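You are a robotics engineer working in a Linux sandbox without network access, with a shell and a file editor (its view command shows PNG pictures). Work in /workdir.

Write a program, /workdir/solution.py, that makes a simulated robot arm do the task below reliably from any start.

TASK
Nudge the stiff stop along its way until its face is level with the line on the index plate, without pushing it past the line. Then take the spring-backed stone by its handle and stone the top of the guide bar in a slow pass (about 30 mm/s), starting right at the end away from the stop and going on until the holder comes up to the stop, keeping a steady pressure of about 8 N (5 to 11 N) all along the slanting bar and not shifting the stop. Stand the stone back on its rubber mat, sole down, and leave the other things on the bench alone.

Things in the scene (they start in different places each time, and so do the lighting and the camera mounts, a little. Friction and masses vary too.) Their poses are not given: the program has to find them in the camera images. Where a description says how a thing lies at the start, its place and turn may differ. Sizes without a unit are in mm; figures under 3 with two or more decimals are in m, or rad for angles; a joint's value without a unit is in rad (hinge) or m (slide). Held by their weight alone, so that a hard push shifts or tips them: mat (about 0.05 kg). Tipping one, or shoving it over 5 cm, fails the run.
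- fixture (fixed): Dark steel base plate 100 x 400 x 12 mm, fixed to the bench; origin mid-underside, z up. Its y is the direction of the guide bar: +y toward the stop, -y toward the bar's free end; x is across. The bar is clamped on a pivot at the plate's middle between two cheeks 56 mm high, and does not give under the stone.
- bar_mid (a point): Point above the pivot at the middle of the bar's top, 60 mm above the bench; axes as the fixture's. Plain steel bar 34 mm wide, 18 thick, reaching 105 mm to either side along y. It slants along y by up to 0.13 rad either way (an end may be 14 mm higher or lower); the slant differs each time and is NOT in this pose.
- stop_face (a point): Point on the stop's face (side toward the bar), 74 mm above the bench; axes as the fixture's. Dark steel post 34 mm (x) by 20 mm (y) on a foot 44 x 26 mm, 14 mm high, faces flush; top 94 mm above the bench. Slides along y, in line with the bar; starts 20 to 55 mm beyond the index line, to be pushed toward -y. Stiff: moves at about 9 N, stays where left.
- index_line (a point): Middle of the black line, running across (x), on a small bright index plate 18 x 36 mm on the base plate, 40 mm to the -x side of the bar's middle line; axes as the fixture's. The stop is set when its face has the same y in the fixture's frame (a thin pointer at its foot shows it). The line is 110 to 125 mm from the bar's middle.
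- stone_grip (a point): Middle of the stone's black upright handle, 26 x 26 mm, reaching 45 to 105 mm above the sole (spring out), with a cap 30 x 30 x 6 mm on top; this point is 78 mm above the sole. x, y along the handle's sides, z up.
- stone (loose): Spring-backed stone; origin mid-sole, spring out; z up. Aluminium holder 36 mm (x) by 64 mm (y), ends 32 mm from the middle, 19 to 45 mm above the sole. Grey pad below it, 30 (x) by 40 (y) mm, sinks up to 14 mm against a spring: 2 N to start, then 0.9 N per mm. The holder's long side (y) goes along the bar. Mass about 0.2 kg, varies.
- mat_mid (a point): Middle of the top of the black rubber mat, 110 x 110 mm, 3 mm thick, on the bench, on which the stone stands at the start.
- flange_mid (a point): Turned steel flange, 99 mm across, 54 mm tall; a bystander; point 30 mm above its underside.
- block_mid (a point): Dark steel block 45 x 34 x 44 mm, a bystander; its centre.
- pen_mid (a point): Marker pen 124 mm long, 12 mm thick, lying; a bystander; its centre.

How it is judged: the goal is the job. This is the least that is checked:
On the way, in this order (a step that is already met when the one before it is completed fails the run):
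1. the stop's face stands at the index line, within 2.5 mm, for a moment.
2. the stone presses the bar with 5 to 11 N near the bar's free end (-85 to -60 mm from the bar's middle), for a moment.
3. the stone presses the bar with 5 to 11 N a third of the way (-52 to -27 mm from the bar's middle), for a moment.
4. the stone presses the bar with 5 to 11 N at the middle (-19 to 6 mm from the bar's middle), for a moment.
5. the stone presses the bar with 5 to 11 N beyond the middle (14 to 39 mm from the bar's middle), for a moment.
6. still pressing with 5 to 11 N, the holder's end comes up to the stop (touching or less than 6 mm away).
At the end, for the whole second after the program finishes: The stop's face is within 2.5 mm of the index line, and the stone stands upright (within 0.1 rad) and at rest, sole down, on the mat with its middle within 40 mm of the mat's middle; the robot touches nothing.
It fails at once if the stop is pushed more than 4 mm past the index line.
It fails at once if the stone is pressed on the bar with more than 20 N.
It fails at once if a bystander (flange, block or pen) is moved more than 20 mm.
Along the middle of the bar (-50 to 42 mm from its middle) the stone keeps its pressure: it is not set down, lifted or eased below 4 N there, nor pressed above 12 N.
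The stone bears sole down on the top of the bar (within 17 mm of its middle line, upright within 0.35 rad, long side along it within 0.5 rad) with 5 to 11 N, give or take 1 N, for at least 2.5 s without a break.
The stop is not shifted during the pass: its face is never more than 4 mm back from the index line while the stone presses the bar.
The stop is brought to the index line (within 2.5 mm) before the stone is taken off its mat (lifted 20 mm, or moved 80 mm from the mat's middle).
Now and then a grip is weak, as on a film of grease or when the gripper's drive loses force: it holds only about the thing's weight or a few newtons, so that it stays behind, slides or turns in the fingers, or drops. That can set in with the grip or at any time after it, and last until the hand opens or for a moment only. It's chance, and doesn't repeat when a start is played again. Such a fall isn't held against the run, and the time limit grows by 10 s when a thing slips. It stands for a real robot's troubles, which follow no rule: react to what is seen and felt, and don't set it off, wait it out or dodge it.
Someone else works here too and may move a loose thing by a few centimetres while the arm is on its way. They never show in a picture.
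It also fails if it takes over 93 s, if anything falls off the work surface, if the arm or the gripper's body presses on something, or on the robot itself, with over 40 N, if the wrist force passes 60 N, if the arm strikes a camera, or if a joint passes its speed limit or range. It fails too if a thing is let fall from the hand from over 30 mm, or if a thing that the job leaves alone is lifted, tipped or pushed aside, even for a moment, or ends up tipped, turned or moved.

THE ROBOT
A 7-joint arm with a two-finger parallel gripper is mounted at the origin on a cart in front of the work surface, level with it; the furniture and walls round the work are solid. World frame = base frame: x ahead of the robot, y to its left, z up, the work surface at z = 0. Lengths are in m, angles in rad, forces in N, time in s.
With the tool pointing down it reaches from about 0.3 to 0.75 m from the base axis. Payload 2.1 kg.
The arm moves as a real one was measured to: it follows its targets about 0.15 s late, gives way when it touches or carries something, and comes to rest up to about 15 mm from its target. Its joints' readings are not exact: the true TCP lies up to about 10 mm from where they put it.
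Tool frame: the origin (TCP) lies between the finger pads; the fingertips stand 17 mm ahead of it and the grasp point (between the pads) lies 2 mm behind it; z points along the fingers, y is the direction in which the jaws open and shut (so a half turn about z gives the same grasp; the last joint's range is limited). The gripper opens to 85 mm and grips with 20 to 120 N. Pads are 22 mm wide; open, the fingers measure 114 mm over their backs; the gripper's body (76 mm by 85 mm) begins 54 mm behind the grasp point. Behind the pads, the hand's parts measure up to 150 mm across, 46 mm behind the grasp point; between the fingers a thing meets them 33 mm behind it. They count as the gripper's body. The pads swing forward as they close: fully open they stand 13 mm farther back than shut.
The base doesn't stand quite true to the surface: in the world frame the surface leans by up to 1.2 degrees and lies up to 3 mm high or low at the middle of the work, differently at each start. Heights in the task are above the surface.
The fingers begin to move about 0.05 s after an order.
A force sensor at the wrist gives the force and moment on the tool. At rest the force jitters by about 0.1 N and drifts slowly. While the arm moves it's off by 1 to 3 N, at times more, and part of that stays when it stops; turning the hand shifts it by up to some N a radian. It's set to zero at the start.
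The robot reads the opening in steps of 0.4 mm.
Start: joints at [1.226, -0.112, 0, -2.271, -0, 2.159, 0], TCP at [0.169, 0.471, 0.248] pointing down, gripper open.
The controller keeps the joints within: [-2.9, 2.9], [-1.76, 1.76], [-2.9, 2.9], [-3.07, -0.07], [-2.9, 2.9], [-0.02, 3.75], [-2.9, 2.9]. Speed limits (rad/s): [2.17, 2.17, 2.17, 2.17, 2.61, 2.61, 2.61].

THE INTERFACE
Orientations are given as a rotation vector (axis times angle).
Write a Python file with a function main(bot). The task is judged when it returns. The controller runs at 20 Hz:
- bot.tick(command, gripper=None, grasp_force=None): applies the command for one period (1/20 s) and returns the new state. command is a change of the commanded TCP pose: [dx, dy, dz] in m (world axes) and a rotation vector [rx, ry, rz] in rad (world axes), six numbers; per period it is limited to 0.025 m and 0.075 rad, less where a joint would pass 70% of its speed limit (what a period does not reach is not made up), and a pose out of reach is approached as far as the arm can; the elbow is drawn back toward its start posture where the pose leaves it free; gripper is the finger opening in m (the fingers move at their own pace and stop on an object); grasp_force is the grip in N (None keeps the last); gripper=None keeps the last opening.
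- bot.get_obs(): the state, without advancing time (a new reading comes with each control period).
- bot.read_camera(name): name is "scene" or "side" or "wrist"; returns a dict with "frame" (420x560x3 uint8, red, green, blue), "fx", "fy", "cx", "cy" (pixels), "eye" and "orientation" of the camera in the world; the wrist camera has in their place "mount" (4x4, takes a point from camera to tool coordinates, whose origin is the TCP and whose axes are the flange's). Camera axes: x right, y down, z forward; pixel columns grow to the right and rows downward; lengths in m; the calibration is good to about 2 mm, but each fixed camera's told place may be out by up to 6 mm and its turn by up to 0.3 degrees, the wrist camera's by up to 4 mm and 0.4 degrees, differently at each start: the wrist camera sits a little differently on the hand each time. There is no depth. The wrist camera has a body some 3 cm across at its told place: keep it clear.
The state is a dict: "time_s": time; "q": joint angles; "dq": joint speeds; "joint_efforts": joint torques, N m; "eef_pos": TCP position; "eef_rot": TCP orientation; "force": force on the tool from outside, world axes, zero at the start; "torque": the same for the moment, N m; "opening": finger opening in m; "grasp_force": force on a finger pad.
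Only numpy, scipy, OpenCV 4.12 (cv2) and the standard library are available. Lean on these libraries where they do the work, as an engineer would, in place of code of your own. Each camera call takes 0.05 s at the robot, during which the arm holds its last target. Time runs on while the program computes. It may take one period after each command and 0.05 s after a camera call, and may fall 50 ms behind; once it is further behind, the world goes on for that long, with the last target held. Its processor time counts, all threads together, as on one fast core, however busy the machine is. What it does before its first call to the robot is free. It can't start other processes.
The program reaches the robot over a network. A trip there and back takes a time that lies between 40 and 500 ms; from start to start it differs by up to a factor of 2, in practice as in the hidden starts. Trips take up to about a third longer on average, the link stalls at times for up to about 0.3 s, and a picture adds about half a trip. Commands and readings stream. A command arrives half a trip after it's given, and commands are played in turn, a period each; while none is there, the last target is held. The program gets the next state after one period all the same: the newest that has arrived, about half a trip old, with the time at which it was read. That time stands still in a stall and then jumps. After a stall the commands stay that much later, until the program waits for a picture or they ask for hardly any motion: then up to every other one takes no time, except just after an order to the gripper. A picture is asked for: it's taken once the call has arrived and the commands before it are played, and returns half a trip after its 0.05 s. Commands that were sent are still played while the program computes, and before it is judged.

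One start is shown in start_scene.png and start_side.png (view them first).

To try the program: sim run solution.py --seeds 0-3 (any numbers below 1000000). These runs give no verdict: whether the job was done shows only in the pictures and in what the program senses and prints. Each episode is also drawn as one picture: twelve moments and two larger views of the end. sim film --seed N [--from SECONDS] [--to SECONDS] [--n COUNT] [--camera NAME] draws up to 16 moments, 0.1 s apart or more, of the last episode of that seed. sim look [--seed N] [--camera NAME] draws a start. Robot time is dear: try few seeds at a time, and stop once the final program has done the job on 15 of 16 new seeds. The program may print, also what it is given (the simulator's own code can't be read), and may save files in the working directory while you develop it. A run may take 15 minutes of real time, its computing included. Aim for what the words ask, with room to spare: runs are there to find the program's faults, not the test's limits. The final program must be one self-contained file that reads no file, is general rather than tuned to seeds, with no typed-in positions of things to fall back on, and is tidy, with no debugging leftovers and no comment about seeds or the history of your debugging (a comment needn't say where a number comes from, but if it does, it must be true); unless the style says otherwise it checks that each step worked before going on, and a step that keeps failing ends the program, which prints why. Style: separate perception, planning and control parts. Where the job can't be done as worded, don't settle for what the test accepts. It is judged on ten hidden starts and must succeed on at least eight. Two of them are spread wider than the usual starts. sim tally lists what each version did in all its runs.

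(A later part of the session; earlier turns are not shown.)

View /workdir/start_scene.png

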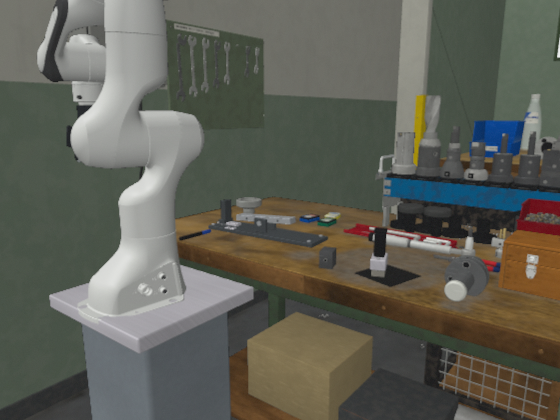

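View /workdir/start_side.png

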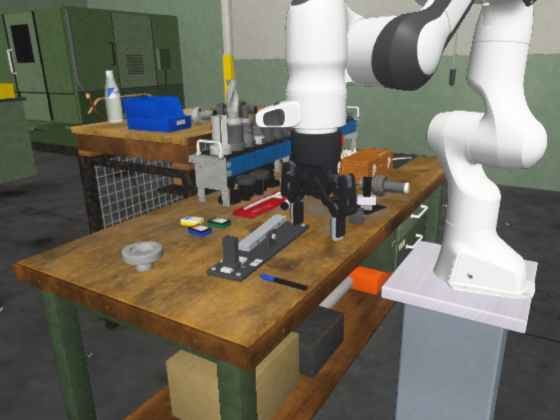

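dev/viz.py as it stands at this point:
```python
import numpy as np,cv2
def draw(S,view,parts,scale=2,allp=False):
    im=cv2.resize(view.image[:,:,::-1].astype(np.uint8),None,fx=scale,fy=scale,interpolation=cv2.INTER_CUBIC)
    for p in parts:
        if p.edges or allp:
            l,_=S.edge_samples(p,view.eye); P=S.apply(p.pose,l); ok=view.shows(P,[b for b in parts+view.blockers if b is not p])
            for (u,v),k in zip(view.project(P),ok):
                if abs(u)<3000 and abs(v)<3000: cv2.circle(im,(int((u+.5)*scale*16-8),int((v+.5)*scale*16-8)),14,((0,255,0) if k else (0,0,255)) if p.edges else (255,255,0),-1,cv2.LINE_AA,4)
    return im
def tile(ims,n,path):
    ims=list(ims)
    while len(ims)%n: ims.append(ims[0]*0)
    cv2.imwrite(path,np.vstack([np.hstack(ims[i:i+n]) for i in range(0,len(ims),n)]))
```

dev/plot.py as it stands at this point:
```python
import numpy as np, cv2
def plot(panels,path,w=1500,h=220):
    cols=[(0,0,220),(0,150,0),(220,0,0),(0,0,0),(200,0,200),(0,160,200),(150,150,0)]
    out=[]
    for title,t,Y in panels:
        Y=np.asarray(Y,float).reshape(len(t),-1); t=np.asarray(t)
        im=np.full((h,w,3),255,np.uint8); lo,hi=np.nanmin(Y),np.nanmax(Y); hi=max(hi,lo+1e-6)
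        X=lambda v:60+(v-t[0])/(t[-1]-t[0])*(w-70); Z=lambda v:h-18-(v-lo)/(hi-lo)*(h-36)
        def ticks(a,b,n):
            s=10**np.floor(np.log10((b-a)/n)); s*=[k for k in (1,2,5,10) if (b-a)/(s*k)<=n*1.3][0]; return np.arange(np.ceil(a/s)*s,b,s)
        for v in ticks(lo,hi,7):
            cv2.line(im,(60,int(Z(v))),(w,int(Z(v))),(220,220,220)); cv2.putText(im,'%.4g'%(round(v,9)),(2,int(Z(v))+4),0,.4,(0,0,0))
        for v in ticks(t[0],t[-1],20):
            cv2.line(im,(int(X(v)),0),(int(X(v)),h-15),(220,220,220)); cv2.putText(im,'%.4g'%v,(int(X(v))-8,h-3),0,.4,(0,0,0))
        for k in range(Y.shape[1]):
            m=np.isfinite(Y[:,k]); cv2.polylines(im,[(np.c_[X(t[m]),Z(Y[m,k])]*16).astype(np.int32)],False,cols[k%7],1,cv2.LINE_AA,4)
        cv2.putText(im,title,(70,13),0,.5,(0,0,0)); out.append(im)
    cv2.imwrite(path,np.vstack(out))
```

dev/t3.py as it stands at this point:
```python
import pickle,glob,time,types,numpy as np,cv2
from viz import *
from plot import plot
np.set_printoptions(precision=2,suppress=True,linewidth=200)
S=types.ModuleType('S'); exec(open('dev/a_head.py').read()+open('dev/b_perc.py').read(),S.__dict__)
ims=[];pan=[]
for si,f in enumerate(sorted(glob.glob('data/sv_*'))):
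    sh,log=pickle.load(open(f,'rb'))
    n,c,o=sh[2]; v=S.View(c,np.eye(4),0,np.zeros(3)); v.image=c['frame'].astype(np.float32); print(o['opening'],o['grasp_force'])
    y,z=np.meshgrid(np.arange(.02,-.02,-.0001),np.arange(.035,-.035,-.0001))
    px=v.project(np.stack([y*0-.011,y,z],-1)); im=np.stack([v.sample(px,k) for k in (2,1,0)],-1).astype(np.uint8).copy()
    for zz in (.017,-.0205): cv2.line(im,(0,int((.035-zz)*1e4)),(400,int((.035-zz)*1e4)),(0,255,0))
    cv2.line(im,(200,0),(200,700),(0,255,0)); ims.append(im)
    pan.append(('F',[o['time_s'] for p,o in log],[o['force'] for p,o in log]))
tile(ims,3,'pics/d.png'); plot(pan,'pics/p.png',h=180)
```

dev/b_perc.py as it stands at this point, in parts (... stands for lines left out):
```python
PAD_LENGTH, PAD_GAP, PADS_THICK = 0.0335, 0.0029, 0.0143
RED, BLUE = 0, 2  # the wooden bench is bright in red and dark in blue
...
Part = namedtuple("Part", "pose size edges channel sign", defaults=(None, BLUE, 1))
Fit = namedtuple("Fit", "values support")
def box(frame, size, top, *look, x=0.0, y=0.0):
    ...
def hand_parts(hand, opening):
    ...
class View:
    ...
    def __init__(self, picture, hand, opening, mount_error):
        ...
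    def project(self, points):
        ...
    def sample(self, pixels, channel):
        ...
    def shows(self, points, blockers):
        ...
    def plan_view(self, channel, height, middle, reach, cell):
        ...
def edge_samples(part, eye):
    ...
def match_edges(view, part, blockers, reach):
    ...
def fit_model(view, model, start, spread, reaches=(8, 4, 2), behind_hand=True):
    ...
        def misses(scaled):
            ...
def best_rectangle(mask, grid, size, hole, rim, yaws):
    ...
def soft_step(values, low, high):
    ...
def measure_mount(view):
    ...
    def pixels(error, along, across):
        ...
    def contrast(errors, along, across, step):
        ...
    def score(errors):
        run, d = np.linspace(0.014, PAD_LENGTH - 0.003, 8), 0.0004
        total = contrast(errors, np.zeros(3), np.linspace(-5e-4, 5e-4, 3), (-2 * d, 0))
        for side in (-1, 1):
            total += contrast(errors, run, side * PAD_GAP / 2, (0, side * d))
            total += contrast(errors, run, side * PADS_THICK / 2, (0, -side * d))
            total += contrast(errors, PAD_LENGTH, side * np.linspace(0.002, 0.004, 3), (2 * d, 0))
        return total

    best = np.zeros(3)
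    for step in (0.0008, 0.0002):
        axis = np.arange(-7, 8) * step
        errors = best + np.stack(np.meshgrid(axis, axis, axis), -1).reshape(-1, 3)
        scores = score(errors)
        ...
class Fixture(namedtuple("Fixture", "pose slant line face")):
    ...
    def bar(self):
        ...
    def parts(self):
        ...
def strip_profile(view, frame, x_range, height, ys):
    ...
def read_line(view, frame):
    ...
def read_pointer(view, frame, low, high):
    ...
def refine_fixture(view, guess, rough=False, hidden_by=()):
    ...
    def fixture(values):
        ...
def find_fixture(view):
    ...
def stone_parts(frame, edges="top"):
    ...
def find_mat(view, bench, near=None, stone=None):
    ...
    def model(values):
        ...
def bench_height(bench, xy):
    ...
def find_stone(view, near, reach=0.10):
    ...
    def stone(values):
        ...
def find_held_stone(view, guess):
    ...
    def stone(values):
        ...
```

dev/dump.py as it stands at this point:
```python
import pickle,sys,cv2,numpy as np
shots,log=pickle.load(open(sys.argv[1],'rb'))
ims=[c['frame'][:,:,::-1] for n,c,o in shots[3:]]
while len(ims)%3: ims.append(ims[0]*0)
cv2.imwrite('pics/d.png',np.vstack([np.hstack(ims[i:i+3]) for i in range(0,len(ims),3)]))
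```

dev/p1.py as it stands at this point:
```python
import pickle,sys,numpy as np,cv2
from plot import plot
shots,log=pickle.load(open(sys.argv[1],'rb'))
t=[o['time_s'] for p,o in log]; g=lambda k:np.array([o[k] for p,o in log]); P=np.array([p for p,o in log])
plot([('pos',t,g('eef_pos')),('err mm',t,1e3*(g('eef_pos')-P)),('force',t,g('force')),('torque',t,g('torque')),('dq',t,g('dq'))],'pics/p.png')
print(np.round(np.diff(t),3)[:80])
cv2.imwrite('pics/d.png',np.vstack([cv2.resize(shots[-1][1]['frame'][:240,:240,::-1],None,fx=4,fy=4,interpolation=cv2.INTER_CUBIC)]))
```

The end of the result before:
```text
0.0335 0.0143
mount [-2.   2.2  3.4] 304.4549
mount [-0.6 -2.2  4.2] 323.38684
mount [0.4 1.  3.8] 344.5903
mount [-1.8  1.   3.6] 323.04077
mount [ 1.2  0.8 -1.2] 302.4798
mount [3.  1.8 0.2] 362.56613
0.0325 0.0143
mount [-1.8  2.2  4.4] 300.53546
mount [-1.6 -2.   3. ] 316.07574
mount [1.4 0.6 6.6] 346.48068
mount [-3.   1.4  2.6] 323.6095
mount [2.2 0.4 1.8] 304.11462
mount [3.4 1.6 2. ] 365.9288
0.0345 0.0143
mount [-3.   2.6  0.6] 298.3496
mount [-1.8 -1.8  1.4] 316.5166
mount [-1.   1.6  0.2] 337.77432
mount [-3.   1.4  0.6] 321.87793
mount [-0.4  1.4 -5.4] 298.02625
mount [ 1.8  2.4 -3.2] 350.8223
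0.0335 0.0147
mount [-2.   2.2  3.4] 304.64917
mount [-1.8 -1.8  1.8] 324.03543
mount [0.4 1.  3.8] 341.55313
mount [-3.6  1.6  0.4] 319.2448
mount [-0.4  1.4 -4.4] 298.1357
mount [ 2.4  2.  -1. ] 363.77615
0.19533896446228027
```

```bash
cd /workdir; sed -i 's/        scores = score(errors)$/        scores = score(errors) - np.sum((errors \/ 0.0015) ** 2, axis=1)/' dev/b_perc.py
cat > dev/c_rest.py <<'E'

# ======================================================================================
# Planning
# ======================================================================================

def hand_over(frame, x=0.0, y=0.0, z=0.0):
    return frame @ shift(x, y, z) @ DOWN


def levelled(frame):
    return pose(frame[:3, 3], (0, 0, yaw_of(frame)))


def grasp_frame(stone, yaw):
    return max((stone, stone @ turn(np.pi)), key=lambda f: np.cos(yaw_of(f) - yaw))


# ======================================================================================
# Control
# ======================================================================================
PERIOD = 0.05


class Arm:
    def __init__(self, bot):
        self.bot = bot
        self.state = bot.get_obs()
        self.command = self.goal = self.hand
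        self.trim = np.zeros(6)
        self.fresh = True
        self.forces = deque([np.array(self.state["force"])], maxlen=10)
        self.zero = np.zeros(3)
        self.mount_error = np.zeros(3)
        self.jaws = (None, None)

    @property
    def hand(self):
        return pose(self.state["eef_pos"], self.state["eef_rot"])

    def force(self, samples=3):
        return np.mean(list(self.forces)[-samples:], axis=0) - self.zero

    def step(self, goal=None):
        if goal is not None:
            self.goal = goal
        change = offset(displaced(self.goal, self.trim), self.command)
        change[:3] /= max(1, np.linalg.norm(change[:3]) / 0.02)
        change[3:] /= max(1, np.linalg.norm(change[3:]) / 0.06)
        before = self.state["time_s"]
        self.state = self.bot.tick(change, *self.jaws)
        self.jaws = (None, None)
        self.command = displaced(self.command, change)
        self.fresh = self.state["time_s"] > before
        if self.fresh:
            self.forces.append(np.array(self.state["force"]))
        REC.append((self.state, self.goal, self.command, self.zero))

    def correct(self, gain=2.5, along=None):
        error = offset(self.goal, self.hand)
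        if along is not None:
            error[:3] -= along * (along @ error[:3])
        if self.fresh:
            self.trim = np.clip(self.trim + gain * PERIOD * error, -TRIM_LIMIT, TRIM_LIMIT)
        return error

    def wait(self, seconds):
        for _ in range(round(seconds / PERIOD)):
            self.step()

    def move(self, goal, speed=0.25, until=None):
        start, path = self.goal, offset(goal, self.goal)
        length, angle = np.linalg.norm(path[:3]), np.linalg.norm(path[3:])
        count = int(np.ceil(max(length / speed, angle / 0.75, 1.6 * length ** 0.5, 0.2) / PERIOD))
        for u in np.arange(1, count + 1) / count:
            self.step(displaced(start, path * u * u * (3 - 2 * u)))
            if speed <= 0.1 and length > 0.005 and angle < 0.05:
                self.correct(along=path[:3] / length)
            if until and until():
                return True
        return False

    def rest(self):
        for count in range(30):
            self.step()
            if count >= 4 and self.fresh and np.abs(np.array(self.state["dq"])[[1, 3, 5, 6]]).max() < 0.02:
                return

    def settle(self, tolerance=0.0015, patience=1.5):
        self.wait(0.25)
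        for _ in range(round(patience / PERIOD)):
            error = self.correct(3.0)
            self.step()
            if np.linalg.norm(error[:3]) < tolerance and np.linalg.norm(error[3:]) < 8 * tolerance:
                break

    def tare(self):
        self.wait(0.4)
        self.zero = self.zero + self.force(6)

    def set_jaws(self, opening, force=None):
        self.jaws = (opening, force)

    def wait_for_jaws(self):
        openings = deque(maxlen=4)
        self.wait(0.25)
        for _ in range(40):
            self.step()
            if self.fresh:
                openings.append(self.state["opening"])
            if len(openings) == 4 and np.ptp(openings) < 0.0005:
                return

    def look(self):
        self.rest()
        picture = self.bot.read_camera("wrist")
        self.state = self.bot.get_obs()
        SHOTS.append((picture, self.state, self.mount_error))
        return View(picture, self.hand, self.state["opening"], self.mount_error)

TRIM_LIMIT = np.array([0.03] * 3 + [0.1] * 3)
REC, SHOTS = [], []

def say(arm, *a):
    print('%.1f' % arm.state['time_s'], *a)


def main(bot):
    np.set_printoptions(precision=4, suppress=True, linewidth=200)
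    arm = Arm(bot)
    arm.look()
    arm.set_jaws(0.0, 60)
    arm.move(hand_over(np.eye(4), 0.55, 0.08, 0.38), 0.3)
    view = arm.look()
    arm.mount_error = measure_mount(view)
    view = arm.look()
    fixture = find_fixture(view)
    arm.move(hand_over(fixture.pose, 0.0, 0.05, 0.24))
    view = arm.look()
    fixture = refine_fixture(view, fixture, True)
    fixture = fixture._replace(face=read_pointer(view, fixture.pose, fixture.line + 0.01, fixture.line + 0.065))
    say(arm, offset(fixture.pose, np.eye(4)), fixture[1:])
    slant = fixture.slant

    def see():
        nonlocal fixture
        view = arm.look()
        fixture = refine_fixture(view, fixture)
        fixture = fixture._replace(face=read_pointer(view, fixture.pose, fixture.line - 0.008, fixture.line + 0.065))
        h = (inv(fixture.pose) @ arm.hand)[:3, 3]
        say(arm, offset(fixture.pose, np.eye(4)), np.array(fixture[1:]), 'gap', round(1e3*(fixture.face - fixture.line),2), 'hand', h, round(1e3*(h[1]-fixture.face),1), arm.force(), DEBUG[-1][2].support)
    arm.move(hand_over(fixture.pose, 0, fixture.face + 0.043, 0.135))
    arm.settle(0.003)
    see()
    arm.move(hand_over(fixture.pose, 0, fixture.face + 0.043, 0.096), 0.08)
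    arm.settle()
    arm.tare()
    see()
    ahead = -fixture.pose[:3, 1]
    def push(dist, speed, until=None):
        n = int(np.ceil(dist / speed / PERIOD))
        for _ in range(n):
            arm.step(shift(*(ahead * dist / n)) @ arm.goal)
            arm.correct(1.5, ahead)
            if until and until(): break
    push(0.1, 0.02, lambda: (inv(fixture.pose) @ arm.hand)[1, 3] < fixture.line + 0.033 + 0.008)
    for _ in range(10):
        see()
        gap = fixture.face - fixture.line
        if gap < 0.0006: break
        push(max(0.7 * gap, 0.0007), 0.012)
        arm.wait(0.15)
    arm.move(hand_over(fixture.pose, 0, fixture.face + 0.045, 0.096), 0.08)
    arm.move(hand_over(fixture.pose, 0, fixture.face + 0.040, 0.135), 0.1)
    see()
    far = fixture
    arm.move(hand_over(fixture.pose, 0, 0.12, 0.2))
    arm.set_jaws(0.085)
    arm.move(hand_over(np.eye(4), 0.53, -0.22, 0.33), 0.3)
    view = arm.look()
    mat = find_mat(view, fixture.pose)
    stone = find_stone(view, mat[:3, 3])
    stone = grasp_frame(stone, yaw_of(fixture.pose))
    say(arm, offset(mat, np.eye(4)), offset(stone, np.eye(4)))
    for z in (0.16, 0.08):
        arm.move(hand_over(stone, z=z), 0.25 if z > .1 else .08)
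        arm.settle()
        view = arm.look()
        stone = grasp_frame(find_stone(view, stone[:3, 3], 0.07), yaw_of(stone))
        fit = fit_model(view, lambda v: stone_parts(displaced(stone, np.r_[v[:3], 0, 0, v[3]])), np.zeros(4), (0.005, 0.005, 0.005, 0.1), (6, 3, 2))
        stone = displaced(stone, np.r_[fit.values[:3], 0, 0, fit.values[3]])
        say(arm, offset(stone, np.eye(4)), fit, (inv(stone) @ arm.hand)[:3, 3])
    arm.move(hand_over(stone, z=0.08)); arm.settle(0.001)
    arm.set_jaws(0.028, 40); arm.wait_for_jaws(); arm.tare()
    g = arm.goal
    for i in range(60):
        arm.step(shift(z=-0.0004 * i) @ g)
        if i % 4 == 0: say(arm, (inv(stone) @ arm.hand)[:3, 3], arm.force(), arm.state['opening'])
        if arm.force()[2] > 4: break
    arm.look()
    arm.move(hand_over(stone, z=0.078)); arm.settle(0.001)
    arm.set_jaws(0.0, 60); arm.wait_for_jaws()
    say(arm, arm.state['opening'], arm.state['grasp_force'], arm.force())
    arm.move(shift(z=0.12) @ arm.goal)
    held = find_held_stone(arm.look(), inv(DOWN) @ shift(z=-0.078))
    say(arm, offset(held @ DOWN, np.eye(4)), arm.force(), DEBUG[-1][2])
    grip = inv(DOWN) @ shift(z=-held[2, 3])
    def on_bar(y, h): return fixture.bar @ shift(0, y, h) @ inv(grip)
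    arm.move(on_bar(-0.08, 0.06))
    arm.move(on_bar(-0.08, 0.015), 0.1)
    arm.settle()
    view = arm.look()
    fixture = refine_fixture(view, fixture, hidden_by=stone_parts(arm.hand @ held, None))
    held = find_held_stone(view, held)
    say(arm, offset(fixture.pose, np.eye(4)), fixture[1:], DEBUG[-2][2].support, offset(held @ DOWN, np.eye(4)))
    arm.tare()
    normal, along = fixture.bar[:3, 2], fixture.bar[:3, 1]
    h = 0.015
    while arm.force(2) @ normal < 5 and h > -0.03:
        h -= 0.012 * PERIOD
        arm.step(on_bar(-0.08, h)); arm.correct(2, normal)
    def press():
        nonlocal h
        if arm.fresh: h += PERIOD * 0.003 * (arm.force(1) @ normal - 8)
    for _ in range(20):
        press(); arm.step(on_bar(-0.08, h)); arm.correct(2, normal)
    y = -0.08
    end = fixture.face - 0.032
    while y < end:
        y += 0.03 * PERIOD
        press(); arm.step(on_bar(y, h))
        e = offset(arm.goal, arm.hand); e[:3] = fixture.bar[:3, 0] * (fixture.bar[:3, 0] @ e[:3]); arm.trim += 1.5 * PERIOD * e
    for _ in range(3):
        view = arm.look()
        fixture = refine_fixture(view, fixture, hidden_by=stone_parts(arm.hand @ held, None))
        held = find_held_stone(view, held)
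        s = inv(fixture.pose) @ arm.hand @ held
        gap = fixture.face - apply(s, [(0, .032, .019), (0, .032, .045)])[:, 1].max()
        say(arm, offset(fixture.pose, np.eye(4)), DEBUG[-2][2].support, offset(held @ DOWN, np.eye(4)), 'gap', gap, arm.force(), offset(inv(fixture.bar) @ arm.hand @ held, np.eye(4)))
        for _ in range(10):
            y += np.clip(gap + 0.001, 0, 0.01) / 10
            press(); arm.step(on_bar(y, h))
    arm.move(on_bar(y - 0.02, 0.06), 0.1)
    arm.move(hand_over(levelled(mat) , z=0.2) @ inv(DOWN) @ turn(yaw_of(fixture.pose) - yaw_of(mat)) @ shift(x=0.05) @ DOWN)
    mat = find_mat(arm.look(), fixture.pose, mat)
    spot = pose(mat[:3, 3], (0, 0, yaw_of(fixture.pose)))
    arm.move(spot @ shift(z=0.015) @ inv(grip)); arm.settle(0.003); arm.tare()
    h = 0.015
    while arm.force(2)[2] < 2.5 and h > -0.02:
        h -= 0.015 * PERIOD
        arm.step(spot @ shift(z=h) @ inv(grip))
    arm.set_jaws(0.085); arm.wait_for_jaws()
    arm.move(shift(z=0.09) @ arm.goal)
    arm.look()
E
cat > dev/z_rec.py <<'E'

_main = main
def main(bot):
    import pickle, time, traceback
    try:
        _main(bot)
    except Exception:
        print(traceback.format_exc())
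    pickle.dump((SHOTS, REC), open('data/run_%d.pkl' % int(time.time() * 100 % 1e8), 'wb'))
E
cat dev/a_head.py dev/b_perc.py dev/c_rest.py dev/z_rec.py > dev/v1.py; sim run dev/v1.py --seeds 0
```

```text
seed 0: stopped at 29.70 s: the arm or the gripper's body pressed on something with over 40 N (gripper body on stone_c2) (29.7 s, 0.31 s of it while the program computed)
  peaks (forces smoothed over 0.04 s; joint_speed as a share of its limit): {'wrist_N': 9.85, 'joint_speed': 0.37}
  printed:
    mount [-2.   2.2  3.4] 314.9113301595052
    fixture score 0.7044146656990051
    4.6 [ 0.5792  0.0031  0.0038  0.0126 -0.0168 -0.298 ] (np.float64(0.08441939318214992), np.float64(0.12544479948167148), np.float64(0.16753483597784352))
    6.2 [ 0.5784  0.0078  0.0028  0.0368 -0.0184 -0.2949] [0.0839 0.1243 0.1654] gap 41.09 hand [0.0043 0.209  0.1305] 43.6 [ 4.0004 -5.1666 -0.0343] [0.8916 1.     0.9815]
    8.0 [ 0.5779  0.0079  0.0032  0.0352 -0.02   -0.2957] [0.0828 0.1244 0.1654] gap 41.07 hand [0.0016 0.2107 0.0955] 45.3 [ 0.1924  0.1883 -0.0401] [0.9091 1.     0.9815]
    11.9 [ 0.5777  0.006   0.0037  0.0236 -0.0169 -0.2944] [0.0808 0.1251 0.1258] gap 0.67 hand [0.0007 0.1601 0.0977] 34.3 [ 4.7182  7.9907 -1.1775] [0.9273 1.     1.    ]
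    12.5 [ 0.5775  0.006   0.0039  0.0231 -0.016  -0.2956] [0.0795 0.1251 0.1251] gap 0.02 hand [0.0006 0.1594 0.0976] 34.3 [ 4.7734  8.4072 -1.1425] [0.9412 1.     1.    ]
    13.8 [ 0.5782  0.0064  0.0032  0.0301 -0.0161 -0.2948] [0.0738 0.1249 0.1248] gap -0.11 hand [0.0032 0.1668 0.136 ] 42.0 [-0.055  -0.2037  0.359 ] [0.9884 1.     1.    ]
    mat score 0.8804148435592651
    stone score 0.7714492678642273
    15.9 [ 0.4689 -0.3209  0.0028  0.      0.      0.0211] [ 0.4617 -0.3161  0.0004 -0.     -0.     -1.6154]
    stone score 0.7769842743873596
    20.3 [ 0.4586 -0.3092  0.0012 -0.     -0.     -1.6163] Fit(values=array([0.    , 0.    , 0.    , 0.0001]), support=array([0.84])) [0.0062 0.006  0.1596]
    stone score 0.5370816588401794
    22.9 [ 0.4584 -0.312   0.0017 -0.     -0.     -1.6152] Fit(values=array([-0.    , -0.    ,  0.    , -0.0021]), support=array([1.])) [-0.0024  0.0006  0.0791]
    25.4 [0.0003 0.0004 0.0799] [-0.0223 -0.0038  0.0536] 0.028203
    25.6 [0.0003 0.0004 0.0799] [-0.0166  0.012   0.1231] 0.028203
    25.8 [0.0003 0.0004 0.0799] [-0.0031 -0.0035  0.2837] 0.028203
    26.0 [0.0002 0.0002 0.0795] [ 0.1547 -0.0088  0.7829] 0.028203
    26.2 [ 0.0001 -0.0002  0.0786] [ 0.33   -0.3675  1.5544] 0.028203
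    26.4 [ 0.     -0.0005  0.078 ] [ 0.5447 -0.5313  1.8111] 0.028203
    26.6 [-0.0002 -0.0006  0.0773] [ 0.7916 -0.6955  2.5713] 0.028203
    26.8 [-0.0001 -0.0006  0.0764] [ 0.6935 -0.8403  3.0114] 0.028203
    26.9 [-0.0001 -0.0006  0.0759] [ 0.5023 -0.8261  3.5997] 0.028203
    27.2 [-0.0001 -0.0005  0.075 ] [ 0.6622 -0.6289  4.1533] 0.028203
seed 0 drawn, picture: /workdir/pics/film_8_0.png
1 run
```

```bash
cd /workdir; cat > dev/show.py <<'E'
import pickle,sys,glob,cv2,numpy as np
from viz import tile
from plot import plot
from scipy.spatial.transform import Rotation as R
f=sys.argv[1] if len(sys.argv)>1 and sys.argv[1]!='-' else sorted(glob.glob('data/run_*'))[-1]
sh,rec=pickle.load(open(f,'rb'))[:2]
ims=[]
for i,(c,o,m) in enumerate(sh):
    im=c['frame'][:,:,::-1].copy(); cv2.putText(im,'%d t=%.1f'%(i,o['time_s']),(5,410),0,.6,(255,255,255)); ims.append(im)
tile(ims,4,'pics/d.png')
if len(sys.argv)>2: rec=[r for r in rec if float(sys.argv[2])<=r[0]['time_s']<=float(sys.argv[3])]
t=[r[0]['time_s'] for r in rec]; g=lambda k:np.array([r[0][k] for r in rec])
G=np.array([r[1] for r in rec]); C=np.array([r[2] for r in rec]); Z=np.array([r[3] for r in rec])
re=(R.from_rotvec(g('eef_rot'))*R.from_matrix(G[:,:3,:3]).inv()).as_rotvec()
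plot([('pos-pos0 mm',t,1e3*(g('eef_pos')-g('eef_pos')[0])),('pos-goal mm',t,np.clip(1e3*(g('eef_pos')-G[:,:3,3]),-15,15)),('cmd-goal mm',t,1e3*(C-G)[:,:3,3]),('rot err',t,np.clip(re,-.05,.05)),('force',t,g('force')-Z),('open mm, grip',t,np.c_[g('opening')*1e3,g('grasp_force')])],'pics/p.png',h=200)
E
python3 dev/show.py - 5 30
```

View /workdir/pics/d.png

View /workdir/pics/p.png

```text
Traceback (most recent call last):
  File "/workdir/dev/show.py", line 5, in <module>
    f=sys.argv[1] if len(sys.argv)>1 and sys.argv[1]!='-' else sorted(glob.glob('data/run_*'))[-1]
                                                               ~~~~~~~~~~~~~~~~~~~~~~~~~~~~~~~^^^^
IndexError: list index out of range
```

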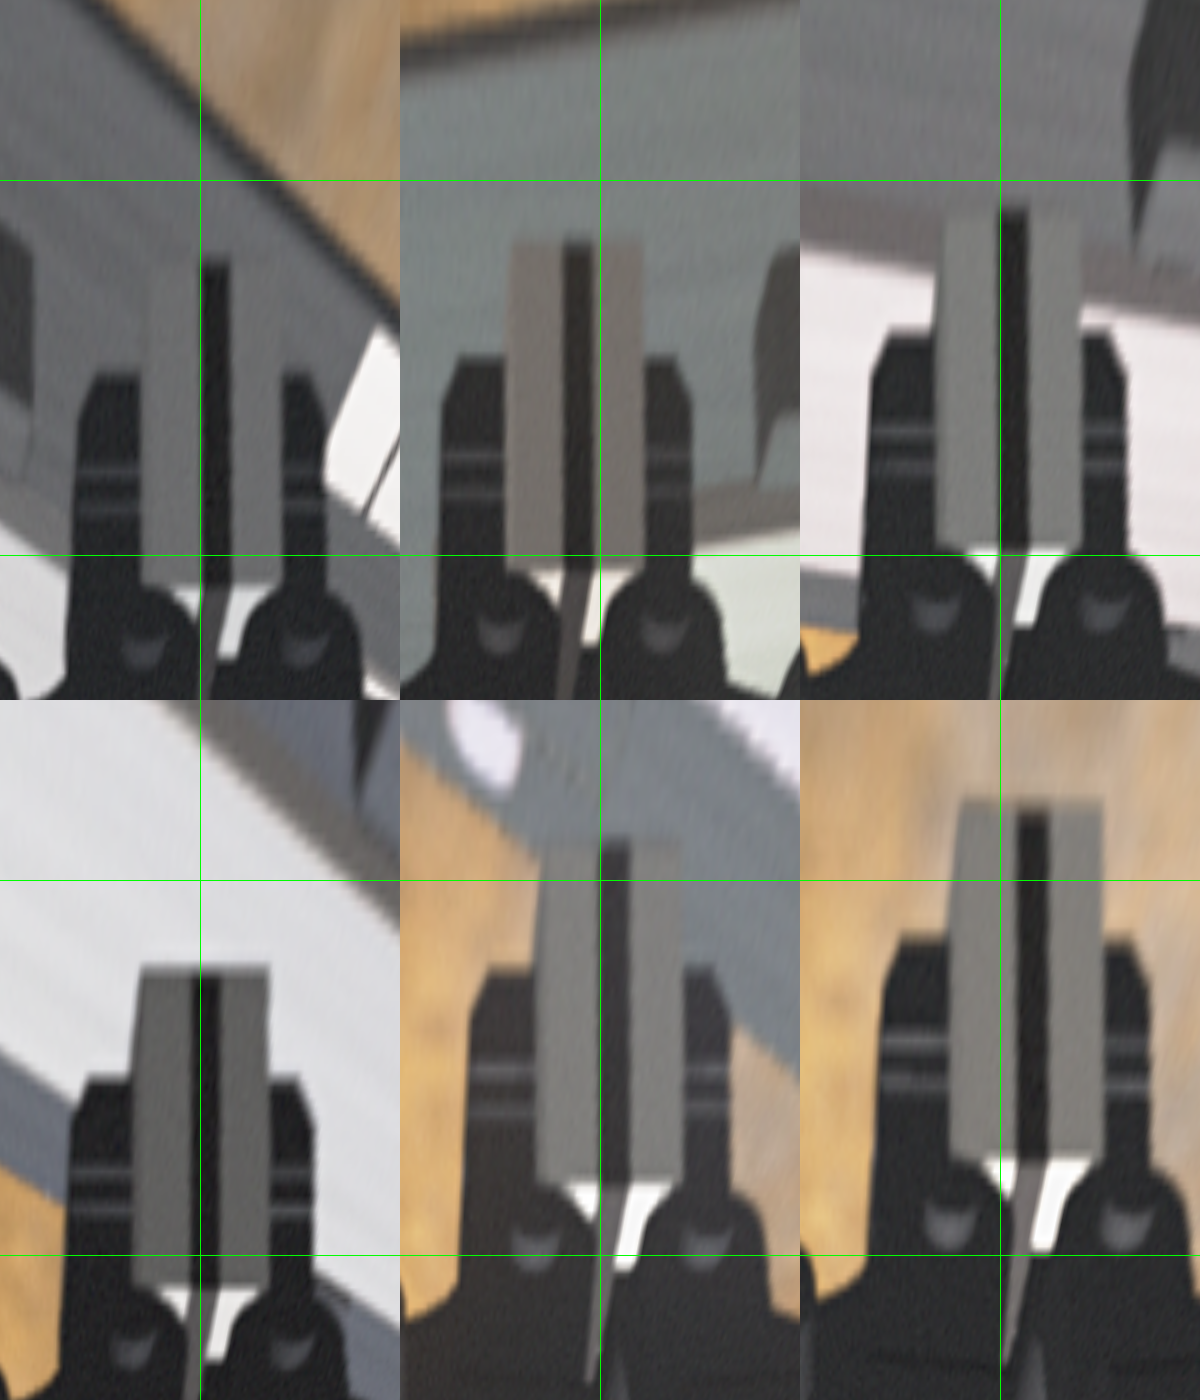

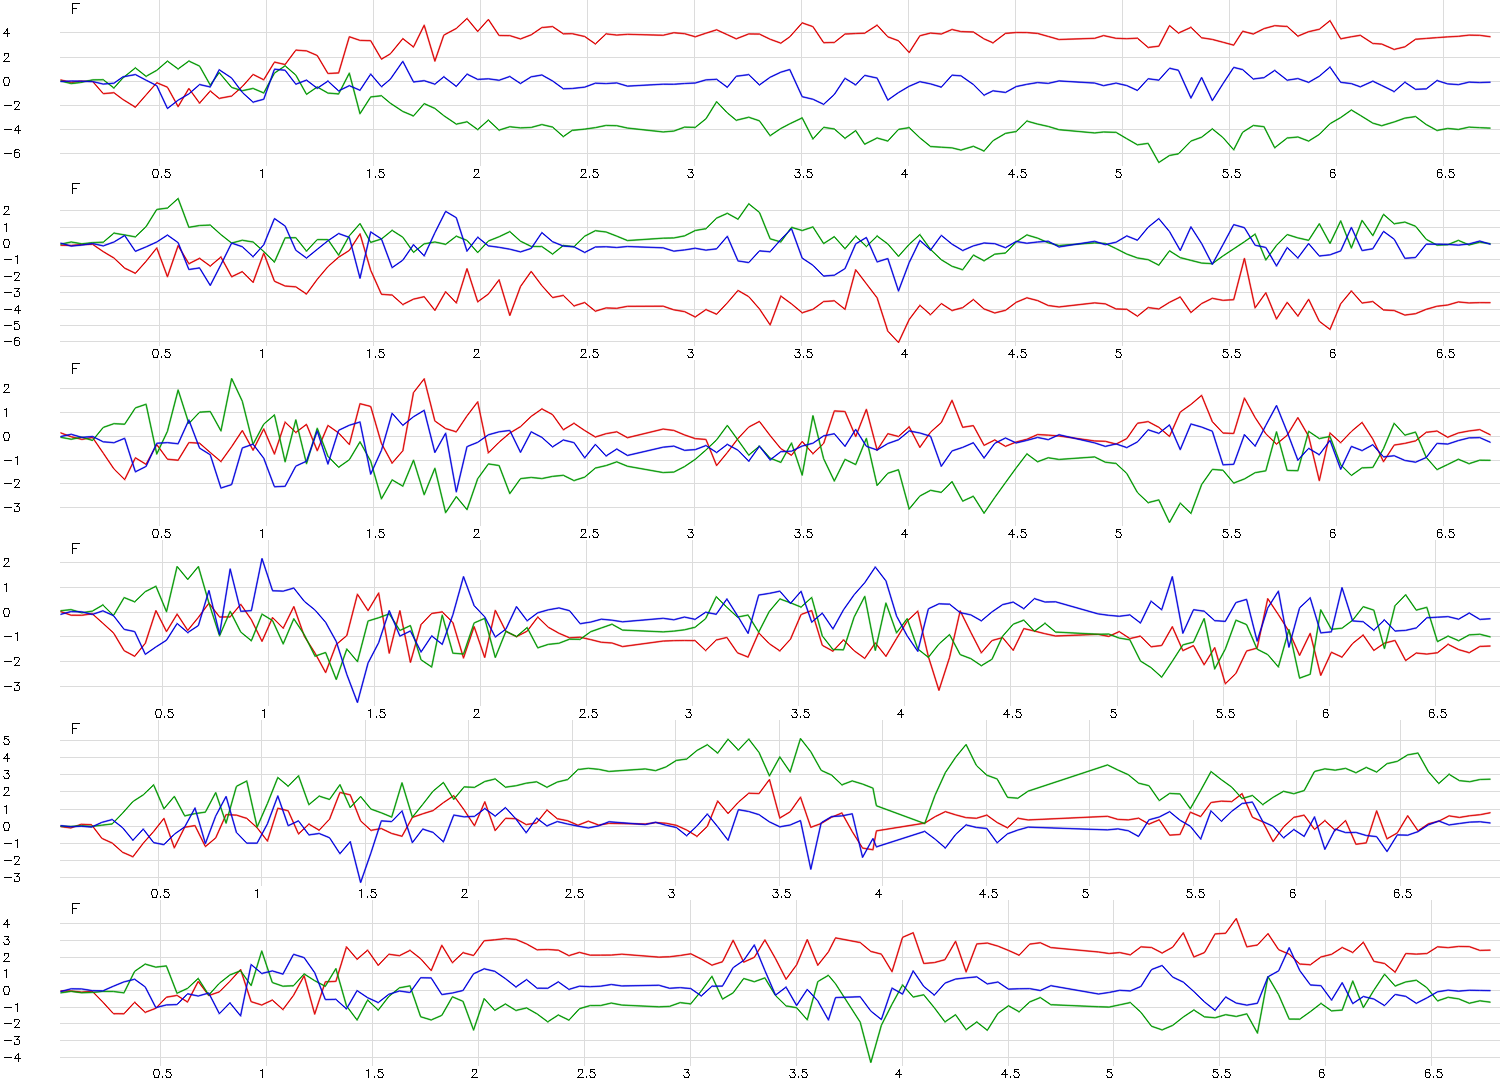

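```bash
cd /workdir; cat > dev/t3.py <<'E'
import pickle,glob,time,types,numpy as np,cv2
from viz import *
S=types.ModuleType('S'); exec(open('dev/a_head.py').read()+open('dev/b_perc.py').read(),S.__dict__)
ims=[]
for si,f in enumerate(sorted(glob.glob('data/sv_*'))):
    sh,log=pickle.load(open(f,'rb'))
    n,c,o=sh[0]; v=S.View(c,np.eye(4),0,np.zeros(3)); v.image=c['frame'].astype(np.float32); print(o['opening'])
    for sg in (1,-1):
        y,z=np.meshgrid(sg*.046+np.arange(.014,-.014,-.0001),np.arange(.015,-.045,-.0001))
        px=v.project(np.stack([y*0-.011,y,z],-1)); im=np.stack([v.sample(px,k) for k in (2,1,0)],-1).astype(np.uint8).copy()
        for zz in (.004,-.0295): cv2.line(im,(0,int((.015-zz)*1e4)),(400,int((.015-zz)*1e4)),(0,255,0))
        cv2.line(im,(140+sg*35,0),(140+sg*35,700),(0,255,0)); ims.append(im)
tile(ims,6,'pics/d.png')
E
python3 dev/t3.py
```

View /workdir/pics/d.png

View /workdir/pics/film_8_0.png

```text
0.085323
0.085323
0.085323
0.085323
0.085323
0.085323
```

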